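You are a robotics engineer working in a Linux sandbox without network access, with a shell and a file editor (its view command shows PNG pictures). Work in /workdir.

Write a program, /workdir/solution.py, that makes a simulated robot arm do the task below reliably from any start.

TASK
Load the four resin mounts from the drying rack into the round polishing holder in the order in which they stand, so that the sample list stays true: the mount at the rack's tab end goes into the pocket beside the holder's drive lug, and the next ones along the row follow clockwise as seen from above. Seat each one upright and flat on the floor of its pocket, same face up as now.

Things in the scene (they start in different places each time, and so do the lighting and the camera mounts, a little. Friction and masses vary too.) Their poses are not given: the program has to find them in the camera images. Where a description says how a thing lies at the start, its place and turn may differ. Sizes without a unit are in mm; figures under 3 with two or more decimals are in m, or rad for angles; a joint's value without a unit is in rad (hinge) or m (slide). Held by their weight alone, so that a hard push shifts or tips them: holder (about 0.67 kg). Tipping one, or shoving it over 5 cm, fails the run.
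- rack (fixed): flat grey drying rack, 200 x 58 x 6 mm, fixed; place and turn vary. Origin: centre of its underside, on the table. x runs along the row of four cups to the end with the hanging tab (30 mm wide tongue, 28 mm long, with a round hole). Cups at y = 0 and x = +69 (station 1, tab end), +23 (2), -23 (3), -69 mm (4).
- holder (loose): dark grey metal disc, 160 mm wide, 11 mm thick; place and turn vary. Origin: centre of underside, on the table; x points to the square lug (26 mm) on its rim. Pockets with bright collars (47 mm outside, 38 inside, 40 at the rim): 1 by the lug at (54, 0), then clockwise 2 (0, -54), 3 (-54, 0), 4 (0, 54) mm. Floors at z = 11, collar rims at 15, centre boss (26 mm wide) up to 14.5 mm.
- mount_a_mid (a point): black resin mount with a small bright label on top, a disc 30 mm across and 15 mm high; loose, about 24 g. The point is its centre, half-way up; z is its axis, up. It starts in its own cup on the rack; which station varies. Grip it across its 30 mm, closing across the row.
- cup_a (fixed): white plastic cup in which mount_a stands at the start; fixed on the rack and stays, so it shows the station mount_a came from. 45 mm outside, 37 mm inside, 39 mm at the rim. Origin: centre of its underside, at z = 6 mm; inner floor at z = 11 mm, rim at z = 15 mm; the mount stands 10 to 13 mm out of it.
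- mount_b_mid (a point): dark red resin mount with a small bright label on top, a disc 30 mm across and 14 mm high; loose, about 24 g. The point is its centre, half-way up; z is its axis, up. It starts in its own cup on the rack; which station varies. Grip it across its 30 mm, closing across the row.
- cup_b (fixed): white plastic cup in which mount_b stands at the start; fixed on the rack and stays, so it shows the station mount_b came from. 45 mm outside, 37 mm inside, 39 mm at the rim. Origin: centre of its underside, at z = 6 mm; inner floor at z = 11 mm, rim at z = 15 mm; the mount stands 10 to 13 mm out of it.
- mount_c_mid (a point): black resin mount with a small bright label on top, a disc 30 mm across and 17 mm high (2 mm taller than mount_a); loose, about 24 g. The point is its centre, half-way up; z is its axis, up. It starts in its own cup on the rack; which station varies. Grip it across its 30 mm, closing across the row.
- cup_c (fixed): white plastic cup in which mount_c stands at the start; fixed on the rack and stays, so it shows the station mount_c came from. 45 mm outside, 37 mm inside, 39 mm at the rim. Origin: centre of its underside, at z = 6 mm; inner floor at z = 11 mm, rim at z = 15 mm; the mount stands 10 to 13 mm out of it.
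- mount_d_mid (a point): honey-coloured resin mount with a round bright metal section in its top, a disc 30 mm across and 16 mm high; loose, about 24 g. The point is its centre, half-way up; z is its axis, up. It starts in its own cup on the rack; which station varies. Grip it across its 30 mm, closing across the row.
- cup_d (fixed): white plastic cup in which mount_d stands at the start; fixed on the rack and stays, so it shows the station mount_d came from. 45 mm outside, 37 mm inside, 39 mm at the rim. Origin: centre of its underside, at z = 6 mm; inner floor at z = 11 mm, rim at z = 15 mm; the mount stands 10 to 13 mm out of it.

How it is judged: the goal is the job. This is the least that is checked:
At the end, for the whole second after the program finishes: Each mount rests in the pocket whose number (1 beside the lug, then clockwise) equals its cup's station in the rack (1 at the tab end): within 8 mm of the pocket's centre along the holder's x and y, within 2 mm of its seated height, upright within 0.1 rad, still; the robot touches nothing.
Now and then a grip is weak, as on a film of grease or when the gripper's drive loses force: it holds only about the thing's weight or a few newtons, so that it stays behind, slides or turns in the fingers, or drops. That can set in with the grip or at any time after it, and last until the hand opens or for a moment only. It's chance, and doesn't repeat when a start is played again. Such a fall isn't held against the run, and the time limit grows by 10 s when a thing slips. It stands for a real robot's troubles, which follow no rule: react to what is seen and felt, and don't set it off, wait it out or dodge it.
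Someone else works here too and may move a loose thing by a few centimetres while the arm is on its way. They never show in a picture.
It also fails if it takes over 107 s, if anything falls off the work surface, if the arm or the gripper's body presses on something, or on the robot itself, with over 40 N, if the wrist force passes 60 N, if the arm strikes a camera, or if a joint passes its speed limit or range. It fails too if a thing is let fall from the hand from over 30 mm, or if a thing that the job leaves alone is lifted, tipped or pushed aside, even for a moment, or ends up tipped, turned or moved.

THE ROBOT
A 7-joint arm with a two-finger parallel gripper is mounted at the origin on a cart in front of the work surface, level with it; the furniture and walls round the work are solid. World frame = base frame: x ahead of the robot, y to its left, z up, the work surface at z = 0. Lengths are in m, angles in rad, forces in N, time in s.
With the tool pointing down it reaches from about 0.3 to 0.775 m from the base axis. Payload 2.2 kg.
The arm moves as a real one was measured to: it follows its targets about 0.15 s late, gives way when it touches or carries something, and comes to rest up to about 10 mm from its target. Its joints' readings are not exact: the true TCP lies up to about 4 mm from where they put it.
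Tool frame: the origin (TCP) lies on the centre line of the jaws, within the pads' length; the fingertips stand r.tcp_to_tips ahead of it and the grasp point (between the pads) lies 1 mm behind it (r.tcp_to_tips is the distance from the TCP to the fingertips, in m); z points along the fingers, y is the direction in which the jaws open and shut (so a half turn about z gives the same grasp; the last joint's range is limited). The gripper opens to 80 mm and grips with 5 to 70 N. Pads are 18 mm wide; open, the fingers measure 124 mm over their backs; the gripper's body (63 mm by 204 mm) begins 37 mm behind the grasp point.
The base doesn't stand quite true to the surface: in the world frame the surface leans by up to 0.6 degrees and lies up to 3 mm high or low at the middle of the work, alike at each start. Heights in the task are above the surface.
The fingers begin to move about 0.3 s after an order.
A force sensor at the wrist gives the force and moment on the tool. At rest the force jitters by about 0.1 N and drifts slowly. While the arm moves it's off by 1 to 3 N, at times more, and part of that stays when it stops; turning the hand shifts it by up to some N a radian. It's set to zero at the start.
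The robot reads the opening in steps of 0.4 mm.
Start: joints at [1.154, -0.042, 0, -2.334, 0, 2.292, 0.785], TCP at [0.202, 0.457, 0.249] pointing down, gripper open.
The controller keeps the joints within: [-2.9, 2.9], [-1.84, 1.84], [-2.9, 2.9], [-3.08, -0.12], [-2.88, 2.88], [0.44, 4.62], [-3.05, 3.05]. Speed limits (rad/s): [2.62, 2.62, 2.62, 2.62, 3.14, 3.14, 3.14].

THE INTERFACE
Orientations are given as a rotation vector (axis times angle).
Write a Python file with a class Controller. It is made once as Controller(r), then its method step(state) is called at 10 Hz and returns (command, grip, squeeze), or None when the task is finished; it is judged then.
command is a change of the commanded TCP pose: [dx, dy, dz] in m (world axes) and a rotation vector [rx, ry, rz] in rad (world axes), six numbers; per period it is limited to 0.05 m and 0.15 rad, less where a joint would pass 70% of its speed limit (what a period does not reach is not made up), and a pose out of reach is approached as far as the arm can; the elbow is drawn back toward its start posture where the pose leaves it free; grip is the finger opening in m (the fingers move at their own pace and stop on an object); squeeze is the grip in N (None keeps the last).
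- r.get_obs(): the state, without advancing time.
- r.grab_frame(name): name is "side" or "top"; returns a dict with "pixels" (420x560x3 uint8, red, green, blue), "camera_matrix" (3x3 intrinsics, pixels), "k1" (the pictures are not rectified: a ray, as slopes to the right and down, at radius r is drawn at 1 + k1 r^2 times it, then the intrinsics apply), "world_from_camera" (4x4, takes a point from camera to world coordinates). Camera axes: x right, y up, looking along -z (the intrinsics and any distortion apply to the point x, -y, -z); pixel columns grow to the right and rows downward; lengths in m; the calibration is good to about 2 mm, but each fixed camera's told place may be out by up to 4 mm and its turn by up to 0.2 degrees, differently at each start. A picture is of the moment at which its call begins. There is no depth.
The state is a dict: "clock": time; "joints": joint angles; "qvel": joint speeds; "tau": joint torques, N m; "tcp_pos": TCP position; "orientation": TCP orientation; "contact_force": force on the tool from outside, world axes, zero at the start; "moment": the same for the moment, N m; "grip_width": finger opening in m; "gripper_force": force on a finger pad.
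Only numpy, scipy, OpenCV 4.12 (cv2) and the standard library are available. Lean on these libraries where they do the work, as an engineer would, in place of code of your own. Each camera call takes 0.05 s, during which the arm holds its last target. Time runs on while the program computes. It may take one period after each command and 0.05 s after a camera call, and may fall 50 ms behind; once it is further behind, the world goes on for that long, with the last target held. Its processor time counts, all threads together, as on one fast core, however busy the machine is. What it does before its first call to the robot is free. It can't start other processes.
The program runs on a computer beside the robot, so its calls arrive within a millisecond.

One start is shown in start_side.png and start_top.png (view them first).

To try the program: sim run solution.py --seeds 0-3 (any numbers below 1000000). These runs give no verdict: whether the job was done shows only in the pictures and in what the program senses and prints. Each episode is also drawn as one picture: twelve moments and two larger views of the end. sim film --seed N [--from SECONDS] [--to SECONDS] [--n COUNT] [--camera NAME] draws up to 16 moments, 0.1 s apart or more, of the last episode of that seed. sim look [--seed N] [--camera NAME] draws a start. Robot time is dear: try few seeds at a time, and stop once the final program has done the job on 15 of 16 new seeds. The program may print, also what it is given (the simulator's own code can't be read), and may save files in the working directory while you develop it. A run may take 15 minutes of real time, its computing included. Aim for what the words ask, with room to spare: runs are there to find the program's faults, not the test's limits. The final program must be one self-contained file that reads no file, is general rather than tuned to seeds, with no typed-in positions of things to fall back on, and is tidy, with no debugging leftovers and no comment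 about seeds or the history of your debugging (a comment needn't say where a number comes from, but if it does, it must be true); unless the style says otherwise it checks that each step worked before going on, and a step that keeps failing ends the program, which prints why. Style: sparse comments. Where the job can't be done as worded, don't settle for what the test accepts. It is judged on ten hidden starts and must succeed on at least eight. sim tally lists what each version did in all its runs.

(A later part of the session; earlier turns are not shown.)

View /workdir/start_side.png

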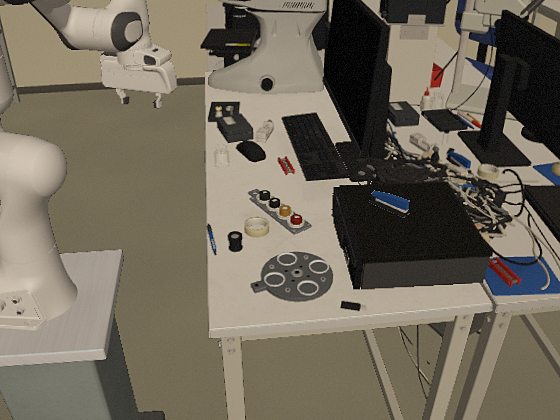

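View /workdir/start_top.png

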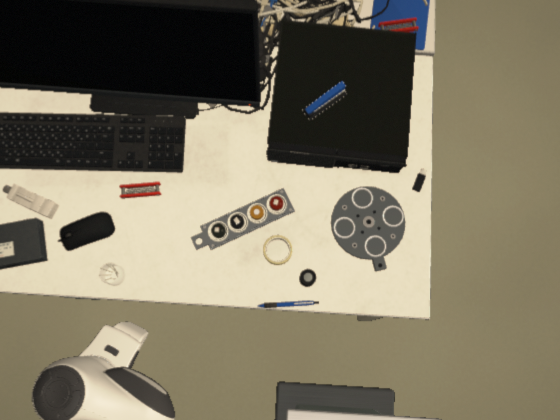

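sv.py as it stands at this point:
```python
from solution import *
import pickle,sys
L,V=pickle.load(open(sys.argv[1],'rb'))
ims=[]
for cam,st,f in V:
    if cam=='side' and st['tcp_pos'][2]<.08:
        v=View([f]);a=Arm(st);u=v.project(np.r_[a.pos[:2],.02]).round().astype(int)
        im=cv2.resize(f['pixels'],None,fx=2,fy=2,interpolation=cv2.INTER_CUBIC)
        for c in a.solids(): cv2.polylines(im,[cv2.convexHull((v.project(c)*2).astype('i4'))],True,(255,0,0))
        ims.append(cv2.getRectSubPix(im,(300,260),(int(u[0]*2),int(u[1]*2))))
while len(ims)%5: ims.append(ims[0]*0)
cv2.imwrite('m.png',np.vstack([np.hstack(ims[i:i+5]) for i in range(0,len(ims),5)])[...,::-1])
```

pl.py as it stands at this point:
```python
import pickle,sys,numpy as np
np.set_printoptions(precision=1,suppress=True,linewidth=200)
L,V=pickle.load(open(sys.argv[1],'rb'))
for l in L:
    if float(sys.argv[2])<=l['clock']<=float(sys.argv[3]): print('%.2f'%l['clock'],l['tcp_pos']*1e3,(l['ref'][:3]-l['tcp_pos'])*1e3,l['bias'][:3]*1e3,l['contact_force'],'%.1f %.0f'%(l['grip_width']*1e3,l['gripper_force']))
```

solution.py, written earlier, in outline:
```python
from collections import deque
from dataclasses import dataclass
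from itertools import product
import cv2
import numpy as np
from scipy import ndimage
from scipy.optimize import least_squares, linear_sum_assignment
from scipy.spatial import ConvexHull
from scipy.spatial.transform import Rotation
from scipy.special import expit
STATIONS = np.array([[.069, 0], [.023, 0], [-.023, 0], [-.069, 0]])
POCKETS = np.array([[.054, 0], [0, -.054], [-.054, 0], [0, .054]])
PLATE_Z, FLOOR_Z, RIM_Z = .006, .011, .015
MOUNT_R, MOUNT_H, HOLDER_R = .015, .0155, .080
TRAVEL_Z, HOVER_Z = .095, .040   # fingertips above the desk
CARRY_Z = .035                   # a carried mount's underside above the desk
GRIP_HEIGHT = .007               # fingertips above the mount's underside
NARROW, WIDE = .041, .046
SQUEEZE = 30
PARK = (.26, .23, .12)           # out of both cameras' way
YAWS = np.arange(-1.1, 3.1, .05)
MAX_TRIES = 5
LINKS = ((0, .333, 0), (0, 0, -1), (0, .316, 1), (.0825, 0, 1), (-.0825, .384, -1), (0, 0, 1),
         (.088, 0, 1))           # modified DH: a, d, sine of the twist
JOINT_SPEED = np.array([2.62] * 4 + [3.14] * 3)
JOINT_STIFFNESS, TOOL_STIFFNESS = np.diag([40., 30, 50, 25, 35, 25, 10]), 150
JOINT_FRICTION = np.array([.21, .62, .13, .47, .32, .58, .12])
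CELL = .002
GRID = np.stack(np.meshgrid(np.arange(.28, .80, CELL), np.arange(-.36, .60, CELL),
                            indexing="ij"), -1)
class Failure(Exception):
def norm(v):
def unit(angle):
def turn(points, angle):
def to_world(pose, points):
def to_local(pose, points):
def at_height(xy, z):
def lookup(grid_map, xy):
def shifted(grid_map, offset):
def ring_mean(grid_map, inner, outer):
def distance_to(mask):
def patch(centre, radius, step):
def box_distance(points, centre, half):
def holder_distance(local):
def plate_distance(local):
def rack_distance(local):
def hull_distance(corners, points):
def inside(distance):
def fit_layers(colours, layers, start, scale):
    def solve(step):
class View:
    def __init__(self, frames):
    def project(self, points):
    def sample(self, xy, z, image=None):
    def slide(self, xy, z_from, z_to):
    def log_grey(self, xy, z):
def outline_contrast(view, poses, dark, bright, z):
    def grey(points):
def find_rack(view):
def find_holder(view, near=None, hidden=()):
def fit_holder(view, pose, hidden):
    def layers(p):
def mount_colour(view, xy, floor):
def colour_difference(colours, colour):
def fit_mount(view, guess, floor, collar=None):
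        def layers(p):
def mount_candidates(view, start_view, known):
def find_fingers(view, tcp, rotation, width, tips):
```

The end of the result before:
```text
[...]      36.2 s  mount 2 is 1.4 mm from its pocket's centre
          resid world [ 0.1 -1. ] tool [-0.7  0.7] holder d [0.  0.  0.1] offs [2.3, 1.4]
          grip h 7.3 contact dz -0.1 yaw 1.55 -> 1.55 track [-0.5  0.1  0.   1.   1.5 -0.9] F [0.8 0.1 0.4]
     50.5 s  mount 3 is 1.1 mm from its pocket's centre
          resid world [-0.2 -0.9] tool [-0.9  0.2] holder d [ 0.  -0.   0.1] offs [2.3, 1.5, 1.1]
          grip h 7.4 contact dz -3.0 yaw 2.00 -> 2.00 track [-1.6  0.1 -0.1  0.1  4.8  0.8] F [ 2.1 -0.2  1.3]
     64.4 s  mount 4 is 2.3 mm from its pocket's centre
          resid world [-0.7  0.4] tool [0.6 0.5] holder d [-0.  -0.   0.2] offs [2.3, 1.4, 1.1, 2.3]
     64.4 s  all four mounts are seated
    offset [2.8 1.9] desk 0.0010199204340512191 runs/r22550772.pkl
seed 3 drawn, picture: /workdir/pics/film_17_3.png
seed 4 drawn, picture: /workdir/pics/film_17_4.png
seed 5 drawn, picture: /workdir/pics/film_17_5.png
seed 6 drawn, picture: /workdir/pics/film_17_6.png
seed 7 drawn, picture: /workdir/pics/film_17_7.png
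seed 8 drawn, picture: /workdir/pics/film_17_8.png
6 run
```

```bash
cd /workdir; cat > sv.py <<'E'
from solution import *
import pickle,sys
ims=[]
for p in sys.argv[1:]:
  L,V=pickle.load(open(p,'rb'));n=0
  for cam,st,f in V:
    v=View([f])
    if st['tcp_pos'][0]<.3:
        if cam=='top': h=find_holder(v)
        else: ref=find_holder(v,h)
    elif cam=='side':
        a=Arm(st);u=v.project(np.r_[h[:2],.02]).round().astype(int)
        im=cv2.resize(f['pixels'],None,fx=2,fy=2,interpolation=cv2.INTER_CUBIC)
        so=[c+np.r_[ref[:2]-h[:2],0] for c in a.solids()]
        r=fit_holder(v,ref,so)
        if r is not None and norm((r-ref)*[1,1,.054])<.002: continue
        for c in so: cv2.polylines(im,[cv2.convexHull((v.project(c)*2).astype('i4'))],True,(255,0,0))
        im=cv2.getRectSubPix(im,(300,260),(int(u[0]*2),int(u[1]*2)));cv2.putText(im,p[-8:-4]+' %.1f'%st['clock'],(3,15),0,.5,(255,255,0));ims.append(im)
while len(ims)%6: ims.append(ims[0]*0)
cv2.imwrite('m.png',np.vstack([np.hstack(ims[i:i+6]) for i in range(0,len(ims),6)])[...,::-1])
E
python3 sv.py runs/r22370730.pkl runs/r22411075.pkl runs/r22552356.pkl; python3 pl.py runs/r22351103.pkl 49.5 53.8;echo; python3 pl.py runs/r22552356.pkl 6 9.5; echo; python3 pl.py runs/r22552356.pkl 46 52.5 | awk 'NR%2'; echo; python3 pl.py runs/r22550772.pkl 56 62.5 | awk 'NR%2'
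```

View /workdir/m.png

```text
49.59 [565.1  16.7  52.9] [ 1.8 -5.2 -0.9] [1.3 2.  0.7] [ 0.6  0.  -1.4] 28.4 30
49.69 [566.1  11.3  52.4] [ 0.8  0.1 -0.4] [1.4 2.4 0.6] [ 0.4  0.  -0.9] 28.4 30
49.79 [566.5  10.4  52.2] [ 0.3  1.  -0.2] [1.4 2.6 0.6] [ 0.1  1.  -0.7] 28.4 30
49.89 [566.7  11.7  52.4] [ 0.2 -0.3 -0.4] [1.5 2.5 0.5] [-0.5  1.7 -0.2] 28.4 30
49.99 [566.8  12.8  52.6] [ 0.1 -1.4 -0.6] [1.5 2.2 0.4] [-0.1  0.9 -0.4] 28.4 30
50.09 [566.8  13.   52.6] [ 0.1 -1.6 -0.7] [1.5 1.9 0.2] [ 0.   0.7 -0.2] 28.4 30
50.19 [566.6  12.7  52.6] [ 0.2 -1.3 -0.6] [1.5 1.7 0.1] [-0.2  0.9 -0.5] 28.4 30
50.29 [566.6  12.2  52.6] [ 0.3 -0.8 -0.6] [ 1.6  1.5 -0. ] [-0.1  0.9 -0.5] 28.4 30
50.39 [566.6  11.8  52.5] [ 0.2 -0.4 -0.6] [ 1.6  1.4 -0.1] [-0.2  0.8 -0.7] 28.4 30
50.49 [566.6  11.6  52.5] [ 0.2 -0.2 -3.6] [ 1.7  1.4 -0.2] [ 0.1  0.8 -0.3] 28.4 15
50.64 [566.6  11.6  52.5] [ 0.3 -0.1 -6.5] [ 1.7  1.3 -0.3] [ 0.1  0.9 -0.4] 28.4 14
50.74 [566.3  11.8  51.2] [ 0.5 -0.4 -8.2] [ 1.8  1.3 -0.5] [-0.3  0.3 -0.1] 28.4 14
50.84 [565.9  12.   47.8] [ 0.9 -0.6 -7.9] [ 2.   1.2 -0.6] [-0.   0.9 -0.4] 28.4 14
50.94 [565.7  12.   43.9] [ 1.1 -0.6 -6.6] [ 2.2  1.  -0.4] [ 0.   0.9 -0.4] 28.4 14
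51.04 [566.   11.9  40.3] [ 0.8 -0.5 -4.9] [ 2.4  0.9 -0.2] [ 0.5  0.4 -0.1] 28.4 14
51.14 [566.3  11.8  37.2] [ 0.5 -0.3 -3.1] [2.5 0.9 0.1] [ 0.3  0.8 -0.7] 28.4 14
51.24 [566.2  11.6  34.8] [ 0.7 -0.2 -1.9] [2.6 0.8 0.4] [-0.1  1.3 -0.7] 28.4 14
51.34 [566.   11.6  33.1] [ 0.9 -0.2 -1.5] [2.8 0.8 0.7] [-0.5  1.  -0.4] 28.4 14
51.44 [566.1  11.6  32.3] [ 0.7 -0.2 -1.9] [3.  0.8 0.9] [ 0.   1.2 -0.6] 28.4 14
51.54 [566.4  11.7  31.9] [ 0.4 -0.3 -2.6] [3.1 0.7 1. ] [ 0.2  1.1 -0.5] 28.4 14
51.64 [566.6  11.7  31.3] [ 0.2 -0.3 -3.3] [3.1 0.6 1. ] [ 0.   0.8 -0.5] 28.4 14
51.74 [566.7  11.7  30.5] [ 0.1 -0.3 -3.6] [3.1 0.6 0.8] [-0.   0.9 -0.7] 28.4 14
51.84 [566.9  11.6  29.4] [-0.  -0.2 -3.7] [3.1 0.5 0.7] [ 0.   0.8 -0. ] 28.4 14
51.94 [567.1  11.6  28.1] [-0.2 -0.2 -3.6] [3.1 0.5 0.6] [-0.8  1.3  1.9] 28.4 14
52.04 [567.5  11.6  27.7] [-0.6 -0.2 -4.4] [2.9 0.5 0.3] [-0.4  1.3  1.4] 28.7 14
52.14 [567.6  11.6  27.3] [-0.7 -0.2 -5.2] [ 2.8  0.4 -0.2] [-0.1  1.2  1.8] 28.7 14
52.24 [567.6  11.6  26.4] [-0.7 -0.2 -5.5] [ 2.7  0.4 -0.7] [0.3 0.8 1.8] 28.7 14
52.34 [567.9  11.6  25.4] [-1.1 -0.2 -5.4] [ 2.4  0.3 -1.2] [-0.1  0.7  4. ] 28.7 14
52.44 [568.3  11.6  25.4] [-1.5 -0.2  0. ] [ 2.3  0.3 -1.2] [-0.6  1.1  5.2] 28.7 15
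52.59 [568.4  11.6  25.4] [-1.5 -0.2  0. ] [ 2.1  0.3 -1.2] [-0.7  0.9  6.4] 28.7 14
52.69 [568.4  11.6  25.5] [-1.6 -0.2 -0.1] [ 2.   0.3 -1.2] [0.  1.  2.7] 28.7 14
52.79 [568.5  11.6  25.5] [-1.6 -0.2 -0.1] [ 1.8  0.3 -1.2] [0.  0.9 3.3] 28.7 14
52.89 [568.3  13.3  25.5] [-1.4 -1.9 -0.1] [ 1.7  0.1 -1.2] [-2.6  3.6  5.2] 34.8 3
52.99 [568.   15.2  25.5] [-1.1 -3.8 -0.2] [ 1.6 -0.3 -1.3] [-2.7  4.1  4.9] 40.1 3
53.09 [567.9  15.3  25.6] [-1.1 -3.8 -0.2] [ 1.4 -0.7 -1.3] [-1.3  3.9  4.2] 40.8 2
53.19 [567.9  15.   25.5] [-1.1 -3.6  3.5] [ 1.4 -0.8 -1.3] [-0.9  3.8  3.8] 40.8 2
53.29 [568.   14.7  25.6] [-1.1 -3.3 10.7] [ 1.4 -0.9 -1.3] [-0.2  3.6  3. ] 40.8 2
53.39 [568.2  13.5  26. ] [-1.3 -2.1 21.2] [ 1.3 -0.9 -1.2] [ 0.2  0.9 -0.7] 40.8 0
53.49 [568.9  11.3  28.8] [-2.1  0.1 33. ] [ 1.3 -0.9 -1.1] [ 0.1  0.6 -0.5] 40.8 0
53.59 [570.6  10.7  36.7] [-3.8  0.7 39.6] [ 1.2 -0.9 -1. ] [ 0.5  1.3 -0.4] 40.8 0
53.69 [572.4  10.8  50. ] [-5.6  0.6 40.9] [ 1.  -0.9 -0.9] [-0.3 -0.7 -0.7] 40.8 0
53.79 [573.3  10.9  66.5] [-11.3   3.9  35.8] [ 0.9 -0.9 -0.8] [-0.2  1.  -1.9] 40.8 0

6.03 [471.5  65.8  28.4] [ 0.2 -0.  -3.1] [ 5.4 -3.5 -2.7] [-0.2  0.5  0.1] 40.8 0
6.12 [471.6  65.6  27.3] [ 0.   0.1 -3.2] [ 5.4 -3.5 -2.8] [-0.4  0.2 -0.1] 40.8 0
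6.22 [471.5  65.5  26.1] [ 0.1  0.2 -3.3] [ 5.4 -3.4 -2.8] [-0.6  0.4  0.1] 40.8 0
6.33 [471.5  65.5  24.9] [ 0.2  0.3 -3.2] [ 5.5 -3.4 -2.9] [-0.3  0.2  0.1] 40.8 0
6.42 [471.5  65.5  24.5] [-0.   0.4  5. ] [ 5.5 -3.3 -2.9] [-6.1 -0.6 10.7] 40.8 5
6.53 [471.6  65.5  24.6] [-0.1  0.4  4.9] [ 5.5 -3.3 -2.9] [-6.3 -0.4  9.2] 40.8 5
6.62 [471.9  65.9  25.2] [-0.4  0.   4.3] [ 5.5 -3.3 -2.5] [-0.1 -0.2  0.6] 40.8 0
6.72 [472.5  66.5  26.3] [-1.1 -0.6  3.2] [ 5.3 -3.4 -1.9] [-0.4  0.5  0.1] 40.8 0
6.83 [472.8  66.7  26.8] [-1.4 -0.8  2.7] [ 5.  -3.6 -1.4] [-0.4  0.2 -0.3] 40.8 0
6.92 [473.6  66.4  28. ] [-2.1 -0.5  1.5] [ 4.6 -3.7 -1.1] [-0.3  0.   0. ] 40.8 0
7.03 [473.6  65.7  28.9] [-2.2  0.1 -0.7] [ 4.1 -3.7 -1. ] [-0.4  0.4  0.5] 40.8 0
7.12 [473.2  65.3  29.4] [-1.7  0.6 -2. ] [ 3.8 -3.6 -1. ] [-0.4  0.1  0.4] 40.8 0
7.22 [473.   65.6  29.2] [-1.5  0.3 -1.8] [ 3.5 -3.5 -1. ] [-0.4  0.2  0.3] 40.8 0
7.33 [472.6  66.3  28.8] [-1.1 -0.4 -1.4] [ 3.2 -3.6 -1.2] [-0.1  0.7 -0.2] 40.8 0
7.42 [471.9  66.9  28.5] [-0.5 -1.  -1. ] [ 3.1 -3.8 -1.4] [-0.3  0.2 -0. ] 40.8 0
7.53 [471.3  67.   28.2] [ 0.1 -1.1 -0.7] [ 3.2 -4.  -1.6] [-0.4  0.6  0.1] 40.8 0
7.62 [471.3  66.3  28.1] [ 0.2 -0.4 -0.6] [ 3.2 -4.1 -1.6] [ 0.1  0.8 -0.1] 40.8 0
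7.72 [471.3  65.4  27.9] [ 0.1  0.5 -0.5] [ 3.2 -4.  -1.7] [-0.2  0.3 -0.5] 40.8 0
7.83 [471.4  65.   27.9] [ 0.1  0.9 -0.4] [ 3.2 -3.9 -1.7] [-0.1  0.5 -0.2] 40.8 0
7.92 [471.3  65.6  27.8] [ 0.2  0.3 -0.4] [ 3.2 -3.9 -1.7] [-0.6  0.3 -0.1] 40.8 0
8.03 [471.1  66.5  27.8] [ 0.3 -0.6 -0.3] [ 3.3 -3.9 -1.8] [-0.2  0.   0.5] 34.8 0
8.12 [471.1  66.8  27.8] [ 0.4 -1.  -0.3] [ 3.3 -4.  -1.8] [-0.6  0.9  0.9] 28.0 30
8.22 [471.1  66.7  27.7] [ 0.4 -0.8  1.3] [ 3.3 -4.1 -1.8] [-0.5  1.3  3.9] 28.0 30
8.47 [471.3  66.5  27.7] [ 0.2 -0.6  4.3] [ 3.3 -4.1 -1.8] [-0.4  1.1  2.7] 28.0 30
8.57 [471.3  66.5  27.8] [ 0.2 -0.6  8.7] [ 3.3 -4.1 -1.8] [-0.2  0.  -0.3] 28.0 30
8.68 [471.3  66.8  28.9] [ 0.2 -0.9 13.7] [ 3.3 -4.1 -1.8] [-0.2  0.3 -0.7] 28.0 30
8.78 [471.7  67.4  31.9] [-0.3 -1.5 15.3] [ 3.3 -4.2 -1.7] [-0.5 -0.2 -0.3] 28.0 30
8.88 [472.4  67.9  37.1] [-0.9 -2.  13.1] [ 3.3 -4.2 -1.6] [ 0.4 -0.2 -0.2] 28.0 30
8.97 [472.7  68.1  43.3] [-1.2 -2.2  8.4] [ 3.3 -4.3 -1.6] [0.4 0.8 0.1] 28.0 30
9.07 [472.3  67.7  48.5] [-0.4  2.1  3.2] [ 3.2 -4.3 -1.6] [-0.1  0.9  0.1] 28.0 30
9.18 [471.6  67.1  51.6] [ 1.1 10.6  0.1] [ 3.2 -4.4 -1.6] [-0.3 -0.1 -0.4] 28.0 30
9.28 [471.2  68.1  51.8] [ 2.6 21.3 -0.2] [ 3.2 -4.4 -1.6] [-0.3 -0.6 -1.3] 28.0 30
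9.38 [470.9  73.6  52. ] [ 4.6 31.5 -0.3] [ 3.3 -4.4 -1.6] [-1.1 -0.   0. ] 28.0 30
9.47 [471.6  83.7  52.6] [ 5.6 37.2 -0.9] [ 3.3 -4.4 -1.6] [-0.8 -1.1 -1.4] 28.0 30

46.04 [451.5 156.6  28.6] [ 0.1 -0.3 14.1] [ 5.7 -3.1 -3. ] [-0.8  0.4 -0.2] 28.4 30
46.24 [454.4 158.1  36.1] [-2.8 -1.8 14.3] [ 5.6 -3.2 -2.8] [-0.6  0.2 -0.7] 28.4 30
46.44 [454.7 158.6  47.2] [ 0.5 -0.7  4.7] [ 5.4 -3.3 -2.7] [-0.4  0.4  0.3] 28.4 30
46.64 [454.7 158.   51.1] [16.1 10.6  0.8] [ 5.3 -3.4 -2.6] [-0.8  0.1 -0.9] 28.4 30
46.84 [465.7 164.9  53.8] [24.7 26.5 -2. ] [ 5.3 -3.4 -2.7] [-1.6  1.  -0.2] 28.4 30
47.04 [485.  184.4  55.7] [20.3 34.8 -3.8] [ 5.4 -3.4 -2.9] [-1.5 -0.3  0.3] 28.4 30
47.24 [500.2 213.1  54.2] [20.  33.8 -2.3] [ 5.5 -3.4 -3.1] [-0.9 -0.1  0.1] 28.4 30
47.44 [514.4 241.7  53.8] [20.8 32.9 -1.9] [ 5.6 -3.5 -3.2] [-1.2  0.8 -1.1] 28.4 30
47.64 [529.  268.7  54.2] [21.1 33.7 -2.3] [ 5.7 -3.5 -3.3] [ 1.5  1.  -0.6] 28.4 30
47.84 [543.3 296.1  54.2] [16.2 23.6 -2.3] [ 5.9 -3.6 -3.5] [-1.1  0.4 -0.2] 28.4 30
48.04 [554.9 317.6  52.6] [ 6.5  5.6 -0.8] [ 6.5 -3.9 -3.7] [-0.   0.5 -0.4] 28.4 30
48.24 [560.8 324.3  50.2] [ 0.5 -1.1  1.7] [ 7.  -4.4 -3.2] [-0.6  0.8 -0.7] 28.4 30
48.44 [562.5 324.1  50.7] [-1.2 -0.9  1.2] [ 6.7 -4.7 -2.6] [-0.9  0.4 -0.3] 28.4 30
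48.64 [562.7 323.8  50.7] [-1.4 -0.6  1.1] [ 6.2 -5.  -2.2] [-0.5  0.4 -0.5] 28.4 30
48.84 [562.8 323.7  50.7] [-1.4 -0.5  1.1] [ 5.6 -5.2 -1.7] [-0.7  0.6 -0.7] 28.4 30
49.04 [562.8 323.7  50.8] [-1.4 -0.5  1.1] [ 5.  -5.4 -1.3] [-0.5  0.4 -0.3] 28.4 30
49.24 [563.  323.7  51.1] [-1.6 -0.5  0.8] [ 4.4 -5.6 -0.9] [-0.6  0.6 -0.2] 28.4 30
49.44 [562.8 323.6  51.3] [-1.4 -0.4  0.6] [ 3.8 -5.8 -0.7] [-0.5  0.2 -0.3] 28.4 30
49.69 [562.3 323.3  51.3] [-0.9 -0.1 -5.5] [ 3.4 -5.9 -0.5] [-0.6  0.6 -0.6] 28.4 30
49.89 [561.3 322.7  49. ] [ 0.   0.5 -9.2] [ 3.2 -5.8 -0.9] [-0.5  0.5 -0.3] 28.7 15
50.09 [559.2 321.4  42.2] [ 2.2  1.8 -6.9] [ 3.9 -5.1 -1.4] [-0.7 -0.3 -0.8] 28.7 15
50.29 [558.9 321.1  36.4] [ 2.4  2.1 -3.7] [ 4.9 -4.3 -1.5] [-0.6  0.2 -0.3] 28.7 15
50.49 [560.  321.7  33.7] [ 1.4  1.5 -3.4] [ 5.6 -3.6 -1.6] [-1.   0.2  0. ] 28.7 15
50.69 [560.9 322.2  31.7] [ 0.5  1.1 -3.7] [ 5.9 -3.2 -1.9] [-0.3  1.  -0.3] 28.7 15
50.89 [561.3 322.4  28.9] [ 0.1  0.8 -3.4] [ 5.9 -2.8 -2.1] [-0.6  0.  -0. ] 28.7 15
51.09 [561.8 322.6  27.8] [-0.4  0.6 -4.7] [ 5.8 -2.6 -2.6] [-0.4  0.3  1.3] 28.7 15
51.29 [561.7 322.8  25.9] [-0.4  0.4 -5.2] [ 5.6 -2.4 -3.4] [-0.4  0.5  1.9] 28.7 15
51.49 [562.3 323.3  24.9] [-0.9 -0.1  0. ] [ 5.4 -2.4 -3.9] [-1.2 -0.3  5.2] 28.7 16
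51.74 [562.4 323.4  25. ] [-1.  -0.2 -0.1] [ 5.2 -2.4 -3.9] [-0.7  0.1  3.4] 28.7 15
51.94 [562.3 323.5  25. ] [-0.9 -0.3 -0.1] [ 5.  -2.5 -3.9] [-2.8 -0.9  4. ] 35.2 2
52.14 [562. 324.  25.] [-0.6 -0.8 -0.1] [ 4.9 -2.6 -4. ] [-3.8 -1.1  4.8] 40.8 3
52.34 [562. 324.  25.] [-0.6 -0.8 10.7] [ 4.9 -2.7 -4. ] [-3.6 -1.1  3.7] 40.8 2

56.02 [496.6 372.5  37.5] [-2.7 -1.8 12.4] [ 7.7 -4.4 -4.8] [1.5 0.8 0.3] 29.5 13
56.23 [497.5 372.9  48.5] [-3.8 -6.1  2.9] [ 7.5 -4.5 -4.7] [ 1.6 -0.3  1. ] 29.5 13
56.42 [496.1 370.7  51.1] [ -3.5 -23.5   0.3] [ 7.4 -4.6 -4.7] [1.5 0.2 1.4] 29.5 13
56.62 [496.5 354.8  48.3] [ -5.7 -38.9   3. ] [ 7.2 -4.7 -4.6] [0.6 0.7 0.4] 29.5 13
56.83 [497.  324.4  47.2] [ -8.  -39.8   4.2] [ 6.9 -4.8 -4.4] [ 3.3 -1.4 -1.3] 29.5 13
57.02 [495.  291.5  48.1] [ -7.8 -38.2   3.3] [ 6.7 -4.8 -4.1] [ 2.  -0.1 -0.8] 29.5 13
57.23 [491.8 260.2  48.8] [ -6.4 -38.3   2.6] [ 6.5 -4.7 -4. ] [ 3.1 -0.1  0.3] 29.5 13
57.42 [489.3 228.5  49. ] [ -5.8 -37.8   2.3] [ 6.2 -4.6 -3.8] [ 2.  -0.8 -0.2] 29.5 13
57.62 [486.8 197.   49.4] [ -5.9 -37.6   2. ] [ 6.1 -4.6 -3.7] [ 1.9 -0.4 -0.2] 29.5 13
57.83 [483.7 165.7  49.6] [ -6.  -37.5   1.8] [ 5.9 -4.5 -3.6] [ 2.1 -1.3  0.8] 29.5 13
58.02 [480.  134.6  49.9] [ -5.5 -37.6   1.5] [ 5.8 -4.4 -3.5] [ 2.2 -0.8 -0.2] 29.5 13
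58.23 [476.2 103.5  50.2] [ -3.7 -26.    1.2] [ 5.8 -4.3 -3.4] [ 1.7 -0.2 -1.2] 29.5 13
58.42 [473.   79.7  50.9] [-0.9 -6.1  0.5] [ 5.7 -3.9 -3.3] [ 1.3 -0.3 -0.2] 29.5 13
58.62 [471.6  74.4  51.4] [ 0.5 -0.8 -0. ] [ 5.9 -3.9 -3.3] [ 1.5 -0.2 -0.3] 29.5 13
58.83 [471.5  74.8  51.4] [ 0.6 -1.2 -0. ] [ 6.1 -4.4 -3.3] [ 1.8 -0.3 -0.2] 29.5 13
59.02 [471.5  74.8  51.4] [ 0.6 -1.2 -0. ] [ 6.4 -4.8 -3.3] [ 1.7 -0.3 -0.3] 29.5 13
59.23 [471.5  74.8  51.4] [ 0.6 -1.2 -0. ] [ 6.6 -5.3 -3.3] [ 1.6 -0.4 -0.2] 29.5 13
59.42 [471.5  74.8  51.4] [ 0.6 -1.2 -0. ] [ 6.8 -5.8 -3.3] [ 1.8 -0.4 -0.2] 29.5 13
59.62 [471.5  74.8  51.4] [ 0.6 -1.2 -0. ] [ 7.  -6.2 -3.3] [ 1.8 -0.6 -0.1] 29.5 13
59.83 [471.5  74.8  51.4] [ 0.6 -1.2 -0. ] [ 7.3 -6.7 -3.3] [ 1.5 -0.4 -0.3] 29.5 13
60.08 [471.6  74.7  51.4] [ 0.6 -1.1 -6. ] [ 7.5 -7.1 -3.3] [ 1.7 -0.3 -0.1] 29.5 13
60.27 [471.7  74.   49.5] [  0.4  -0.3 -10.1] [ 7.7 -7.4 -4.1] [ 1.6 -0.5  0. ] 29.5 13
60.48 [471.   73.5  42.2] [ 1.1  0.1 -7.4] [ 8.1 -7.4 -4.8] [ 1.   0.1 -0.3] 29.5 13
60.67 [471.7  73.6  35.6] [ 0.5  0.1 -3.3] [ 8.3 -7.3 -4.9] [ 1.3 -0.2 -0.7] 29.5 13
60.88 [472.4  73.6  32.2] [-0.3 -0.  -2.4] [ 8.3 -7.3 -4.7] [ 1.8 -0.1 -0.3] 29.5 13
61.08 [472.1  73.5  30.4] [ 0.1  0.1 -2.9] [ 8.2 -7.3 -4.6] [2.2 0.1 0.4] 29.5 13
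61.27 [471.9  73.3  28.4] [ 0.2  0.3 -3.4] [ 8.4 -7.2 -4.7] [ 1.3 -0.6 -0.2] 29.5 13
61.48 [472.4  73.4  26.5] [-0.3  0.3 -3.9] [ 8.3 -7.1 -4.9] [ 1.4 -0.5  1.6] 29.5 13
61.67 [472.5  73.3  24.8] [-0.4  0.3 -4.5] [ 8.1 -7.  -5.5] [ 1.3 -0.4  1.3] 29.5 13
61.92 [473.6  73.5  24.4] [-1.5  0.1  0. ] [ 7.9 -6.9 -5.5] [ 1.2 -0.8  4.4] 29.5 12
62.12 [473.6  73.5  24.4] [-1.5  0.2 -0. ] [ 7.6 -6.9 -5.5] [ 1.4 -0.5  3.9] 29.5 13
62.33 [473.7  73.5  24.5] [-1.6  0.1 -0.1] [ 7.3 -6.9 -5.5] [ 2.  -0.1  0.7] 40.4 0
```

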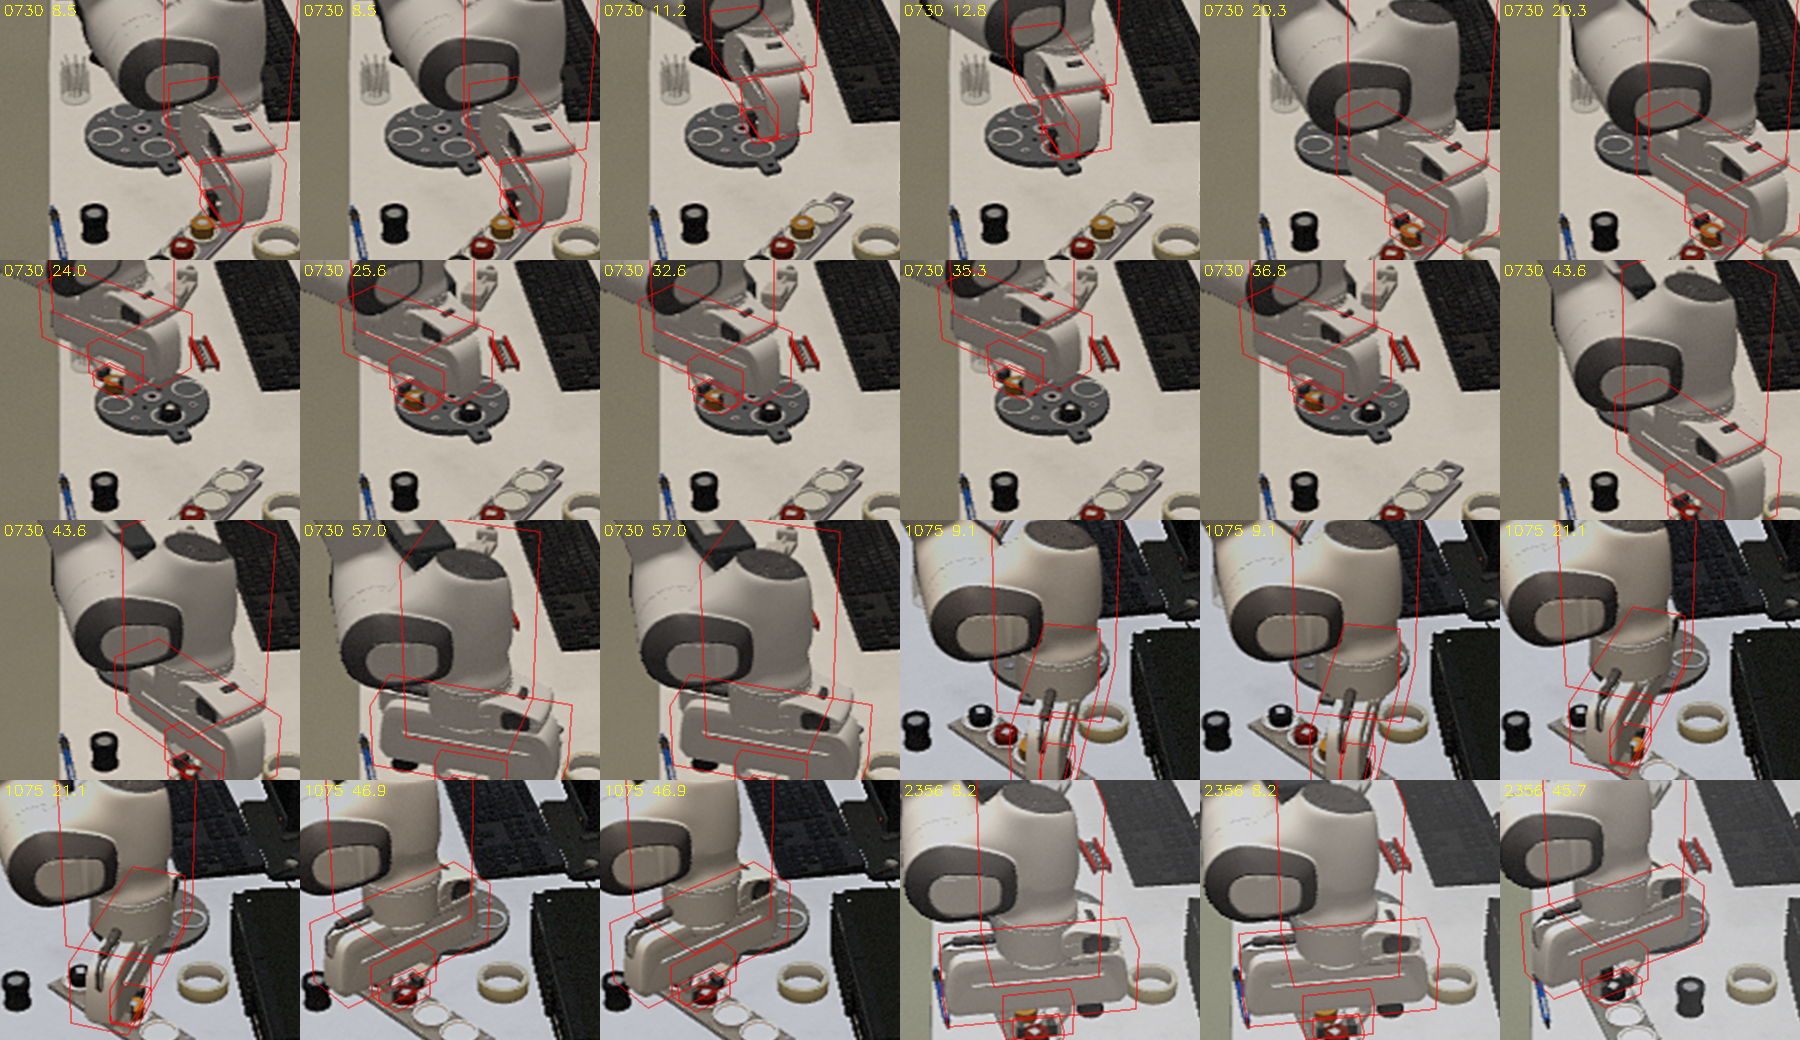

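```bash
cd /workdir; cat > mv.py <<'E'
from solution import *
import pickle,sys
np.set_printoptions(precision=1,suppress=True)
rows=[]
for p in sys.argv[1:]:
    L,V=pickle.load(open(p,'rb'));T=[View([f]) for c,s,f in V if c=='top' and s['tcp_pos'][0]<.3]
    r=find_rack(T[0]);h=find_holder(T[-1]);row=[]
    for v,cs,col in((T[0],to_world(r,STATIONS),0),(T[-1],to_world(h,POCKETS),1)):
      for c in cs:
        m=fit_mount(v,c,FLOOR_Z,c if col else None)[0];g=c+np.stack(np.meshgrid(*[np.linspace(.028,-.028,224)]*2,indexing='ij'),-1)
        im=v.sample(g,.0265).astype('u1').copy();px=lambda q:tuple(int(x) for x in ((.028-(q-c))*4000)[::-1])
        cv2.circle(im,px(m),60,(0,255,0));cv2.circle(im,px(v.slide(c,.015,.0265)),86,(0,0,255));row.append(im);print(to_local(r,m)*1e3-to_local(r,c)*1e3,end=' ')
    print();rows.append(np.hstack(row))
cv2.imwrite('m.png',np.vstack(rows)[...,::-1])
E
python3 mv.py runs/r22552356.pkl runs/r22351103.pkl runs/r22327798.pkl runs/r22411075.pkl
```

View /workdir/m.png

```text
[-0.7 -2. ] [ 2.3 -0.7] [-1.3  1. ] [ 1.1 -1.8] [-0.6  0.2] [ 0.6 -0.9] [ 0.3 -0.4] [ 0.  -0.5] 
[ 0.5 -2.1] [-1.2  0.7] [0.7 0. ] [0.5 1.1] [-1.8 -0.1] [-2.3 -0.4] [-1.8 -0.9] [-2.2  0.1] 
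[-3.1  0.9] [ 0.3 -0.7] [2.9 0.6] [-0.7 -0.2] [1.  1.4] [0.1 2. ] [-0.   1.3] [1.  1.5] 
[-0.6 -1.4] [-1.1  0.7] [ 1.2 -2.7] [-2.3  0.5] [ 0.7 -0.1] [-0.1  1.1] [-1.1 -1. ] [ 1.4 -1.5]
```

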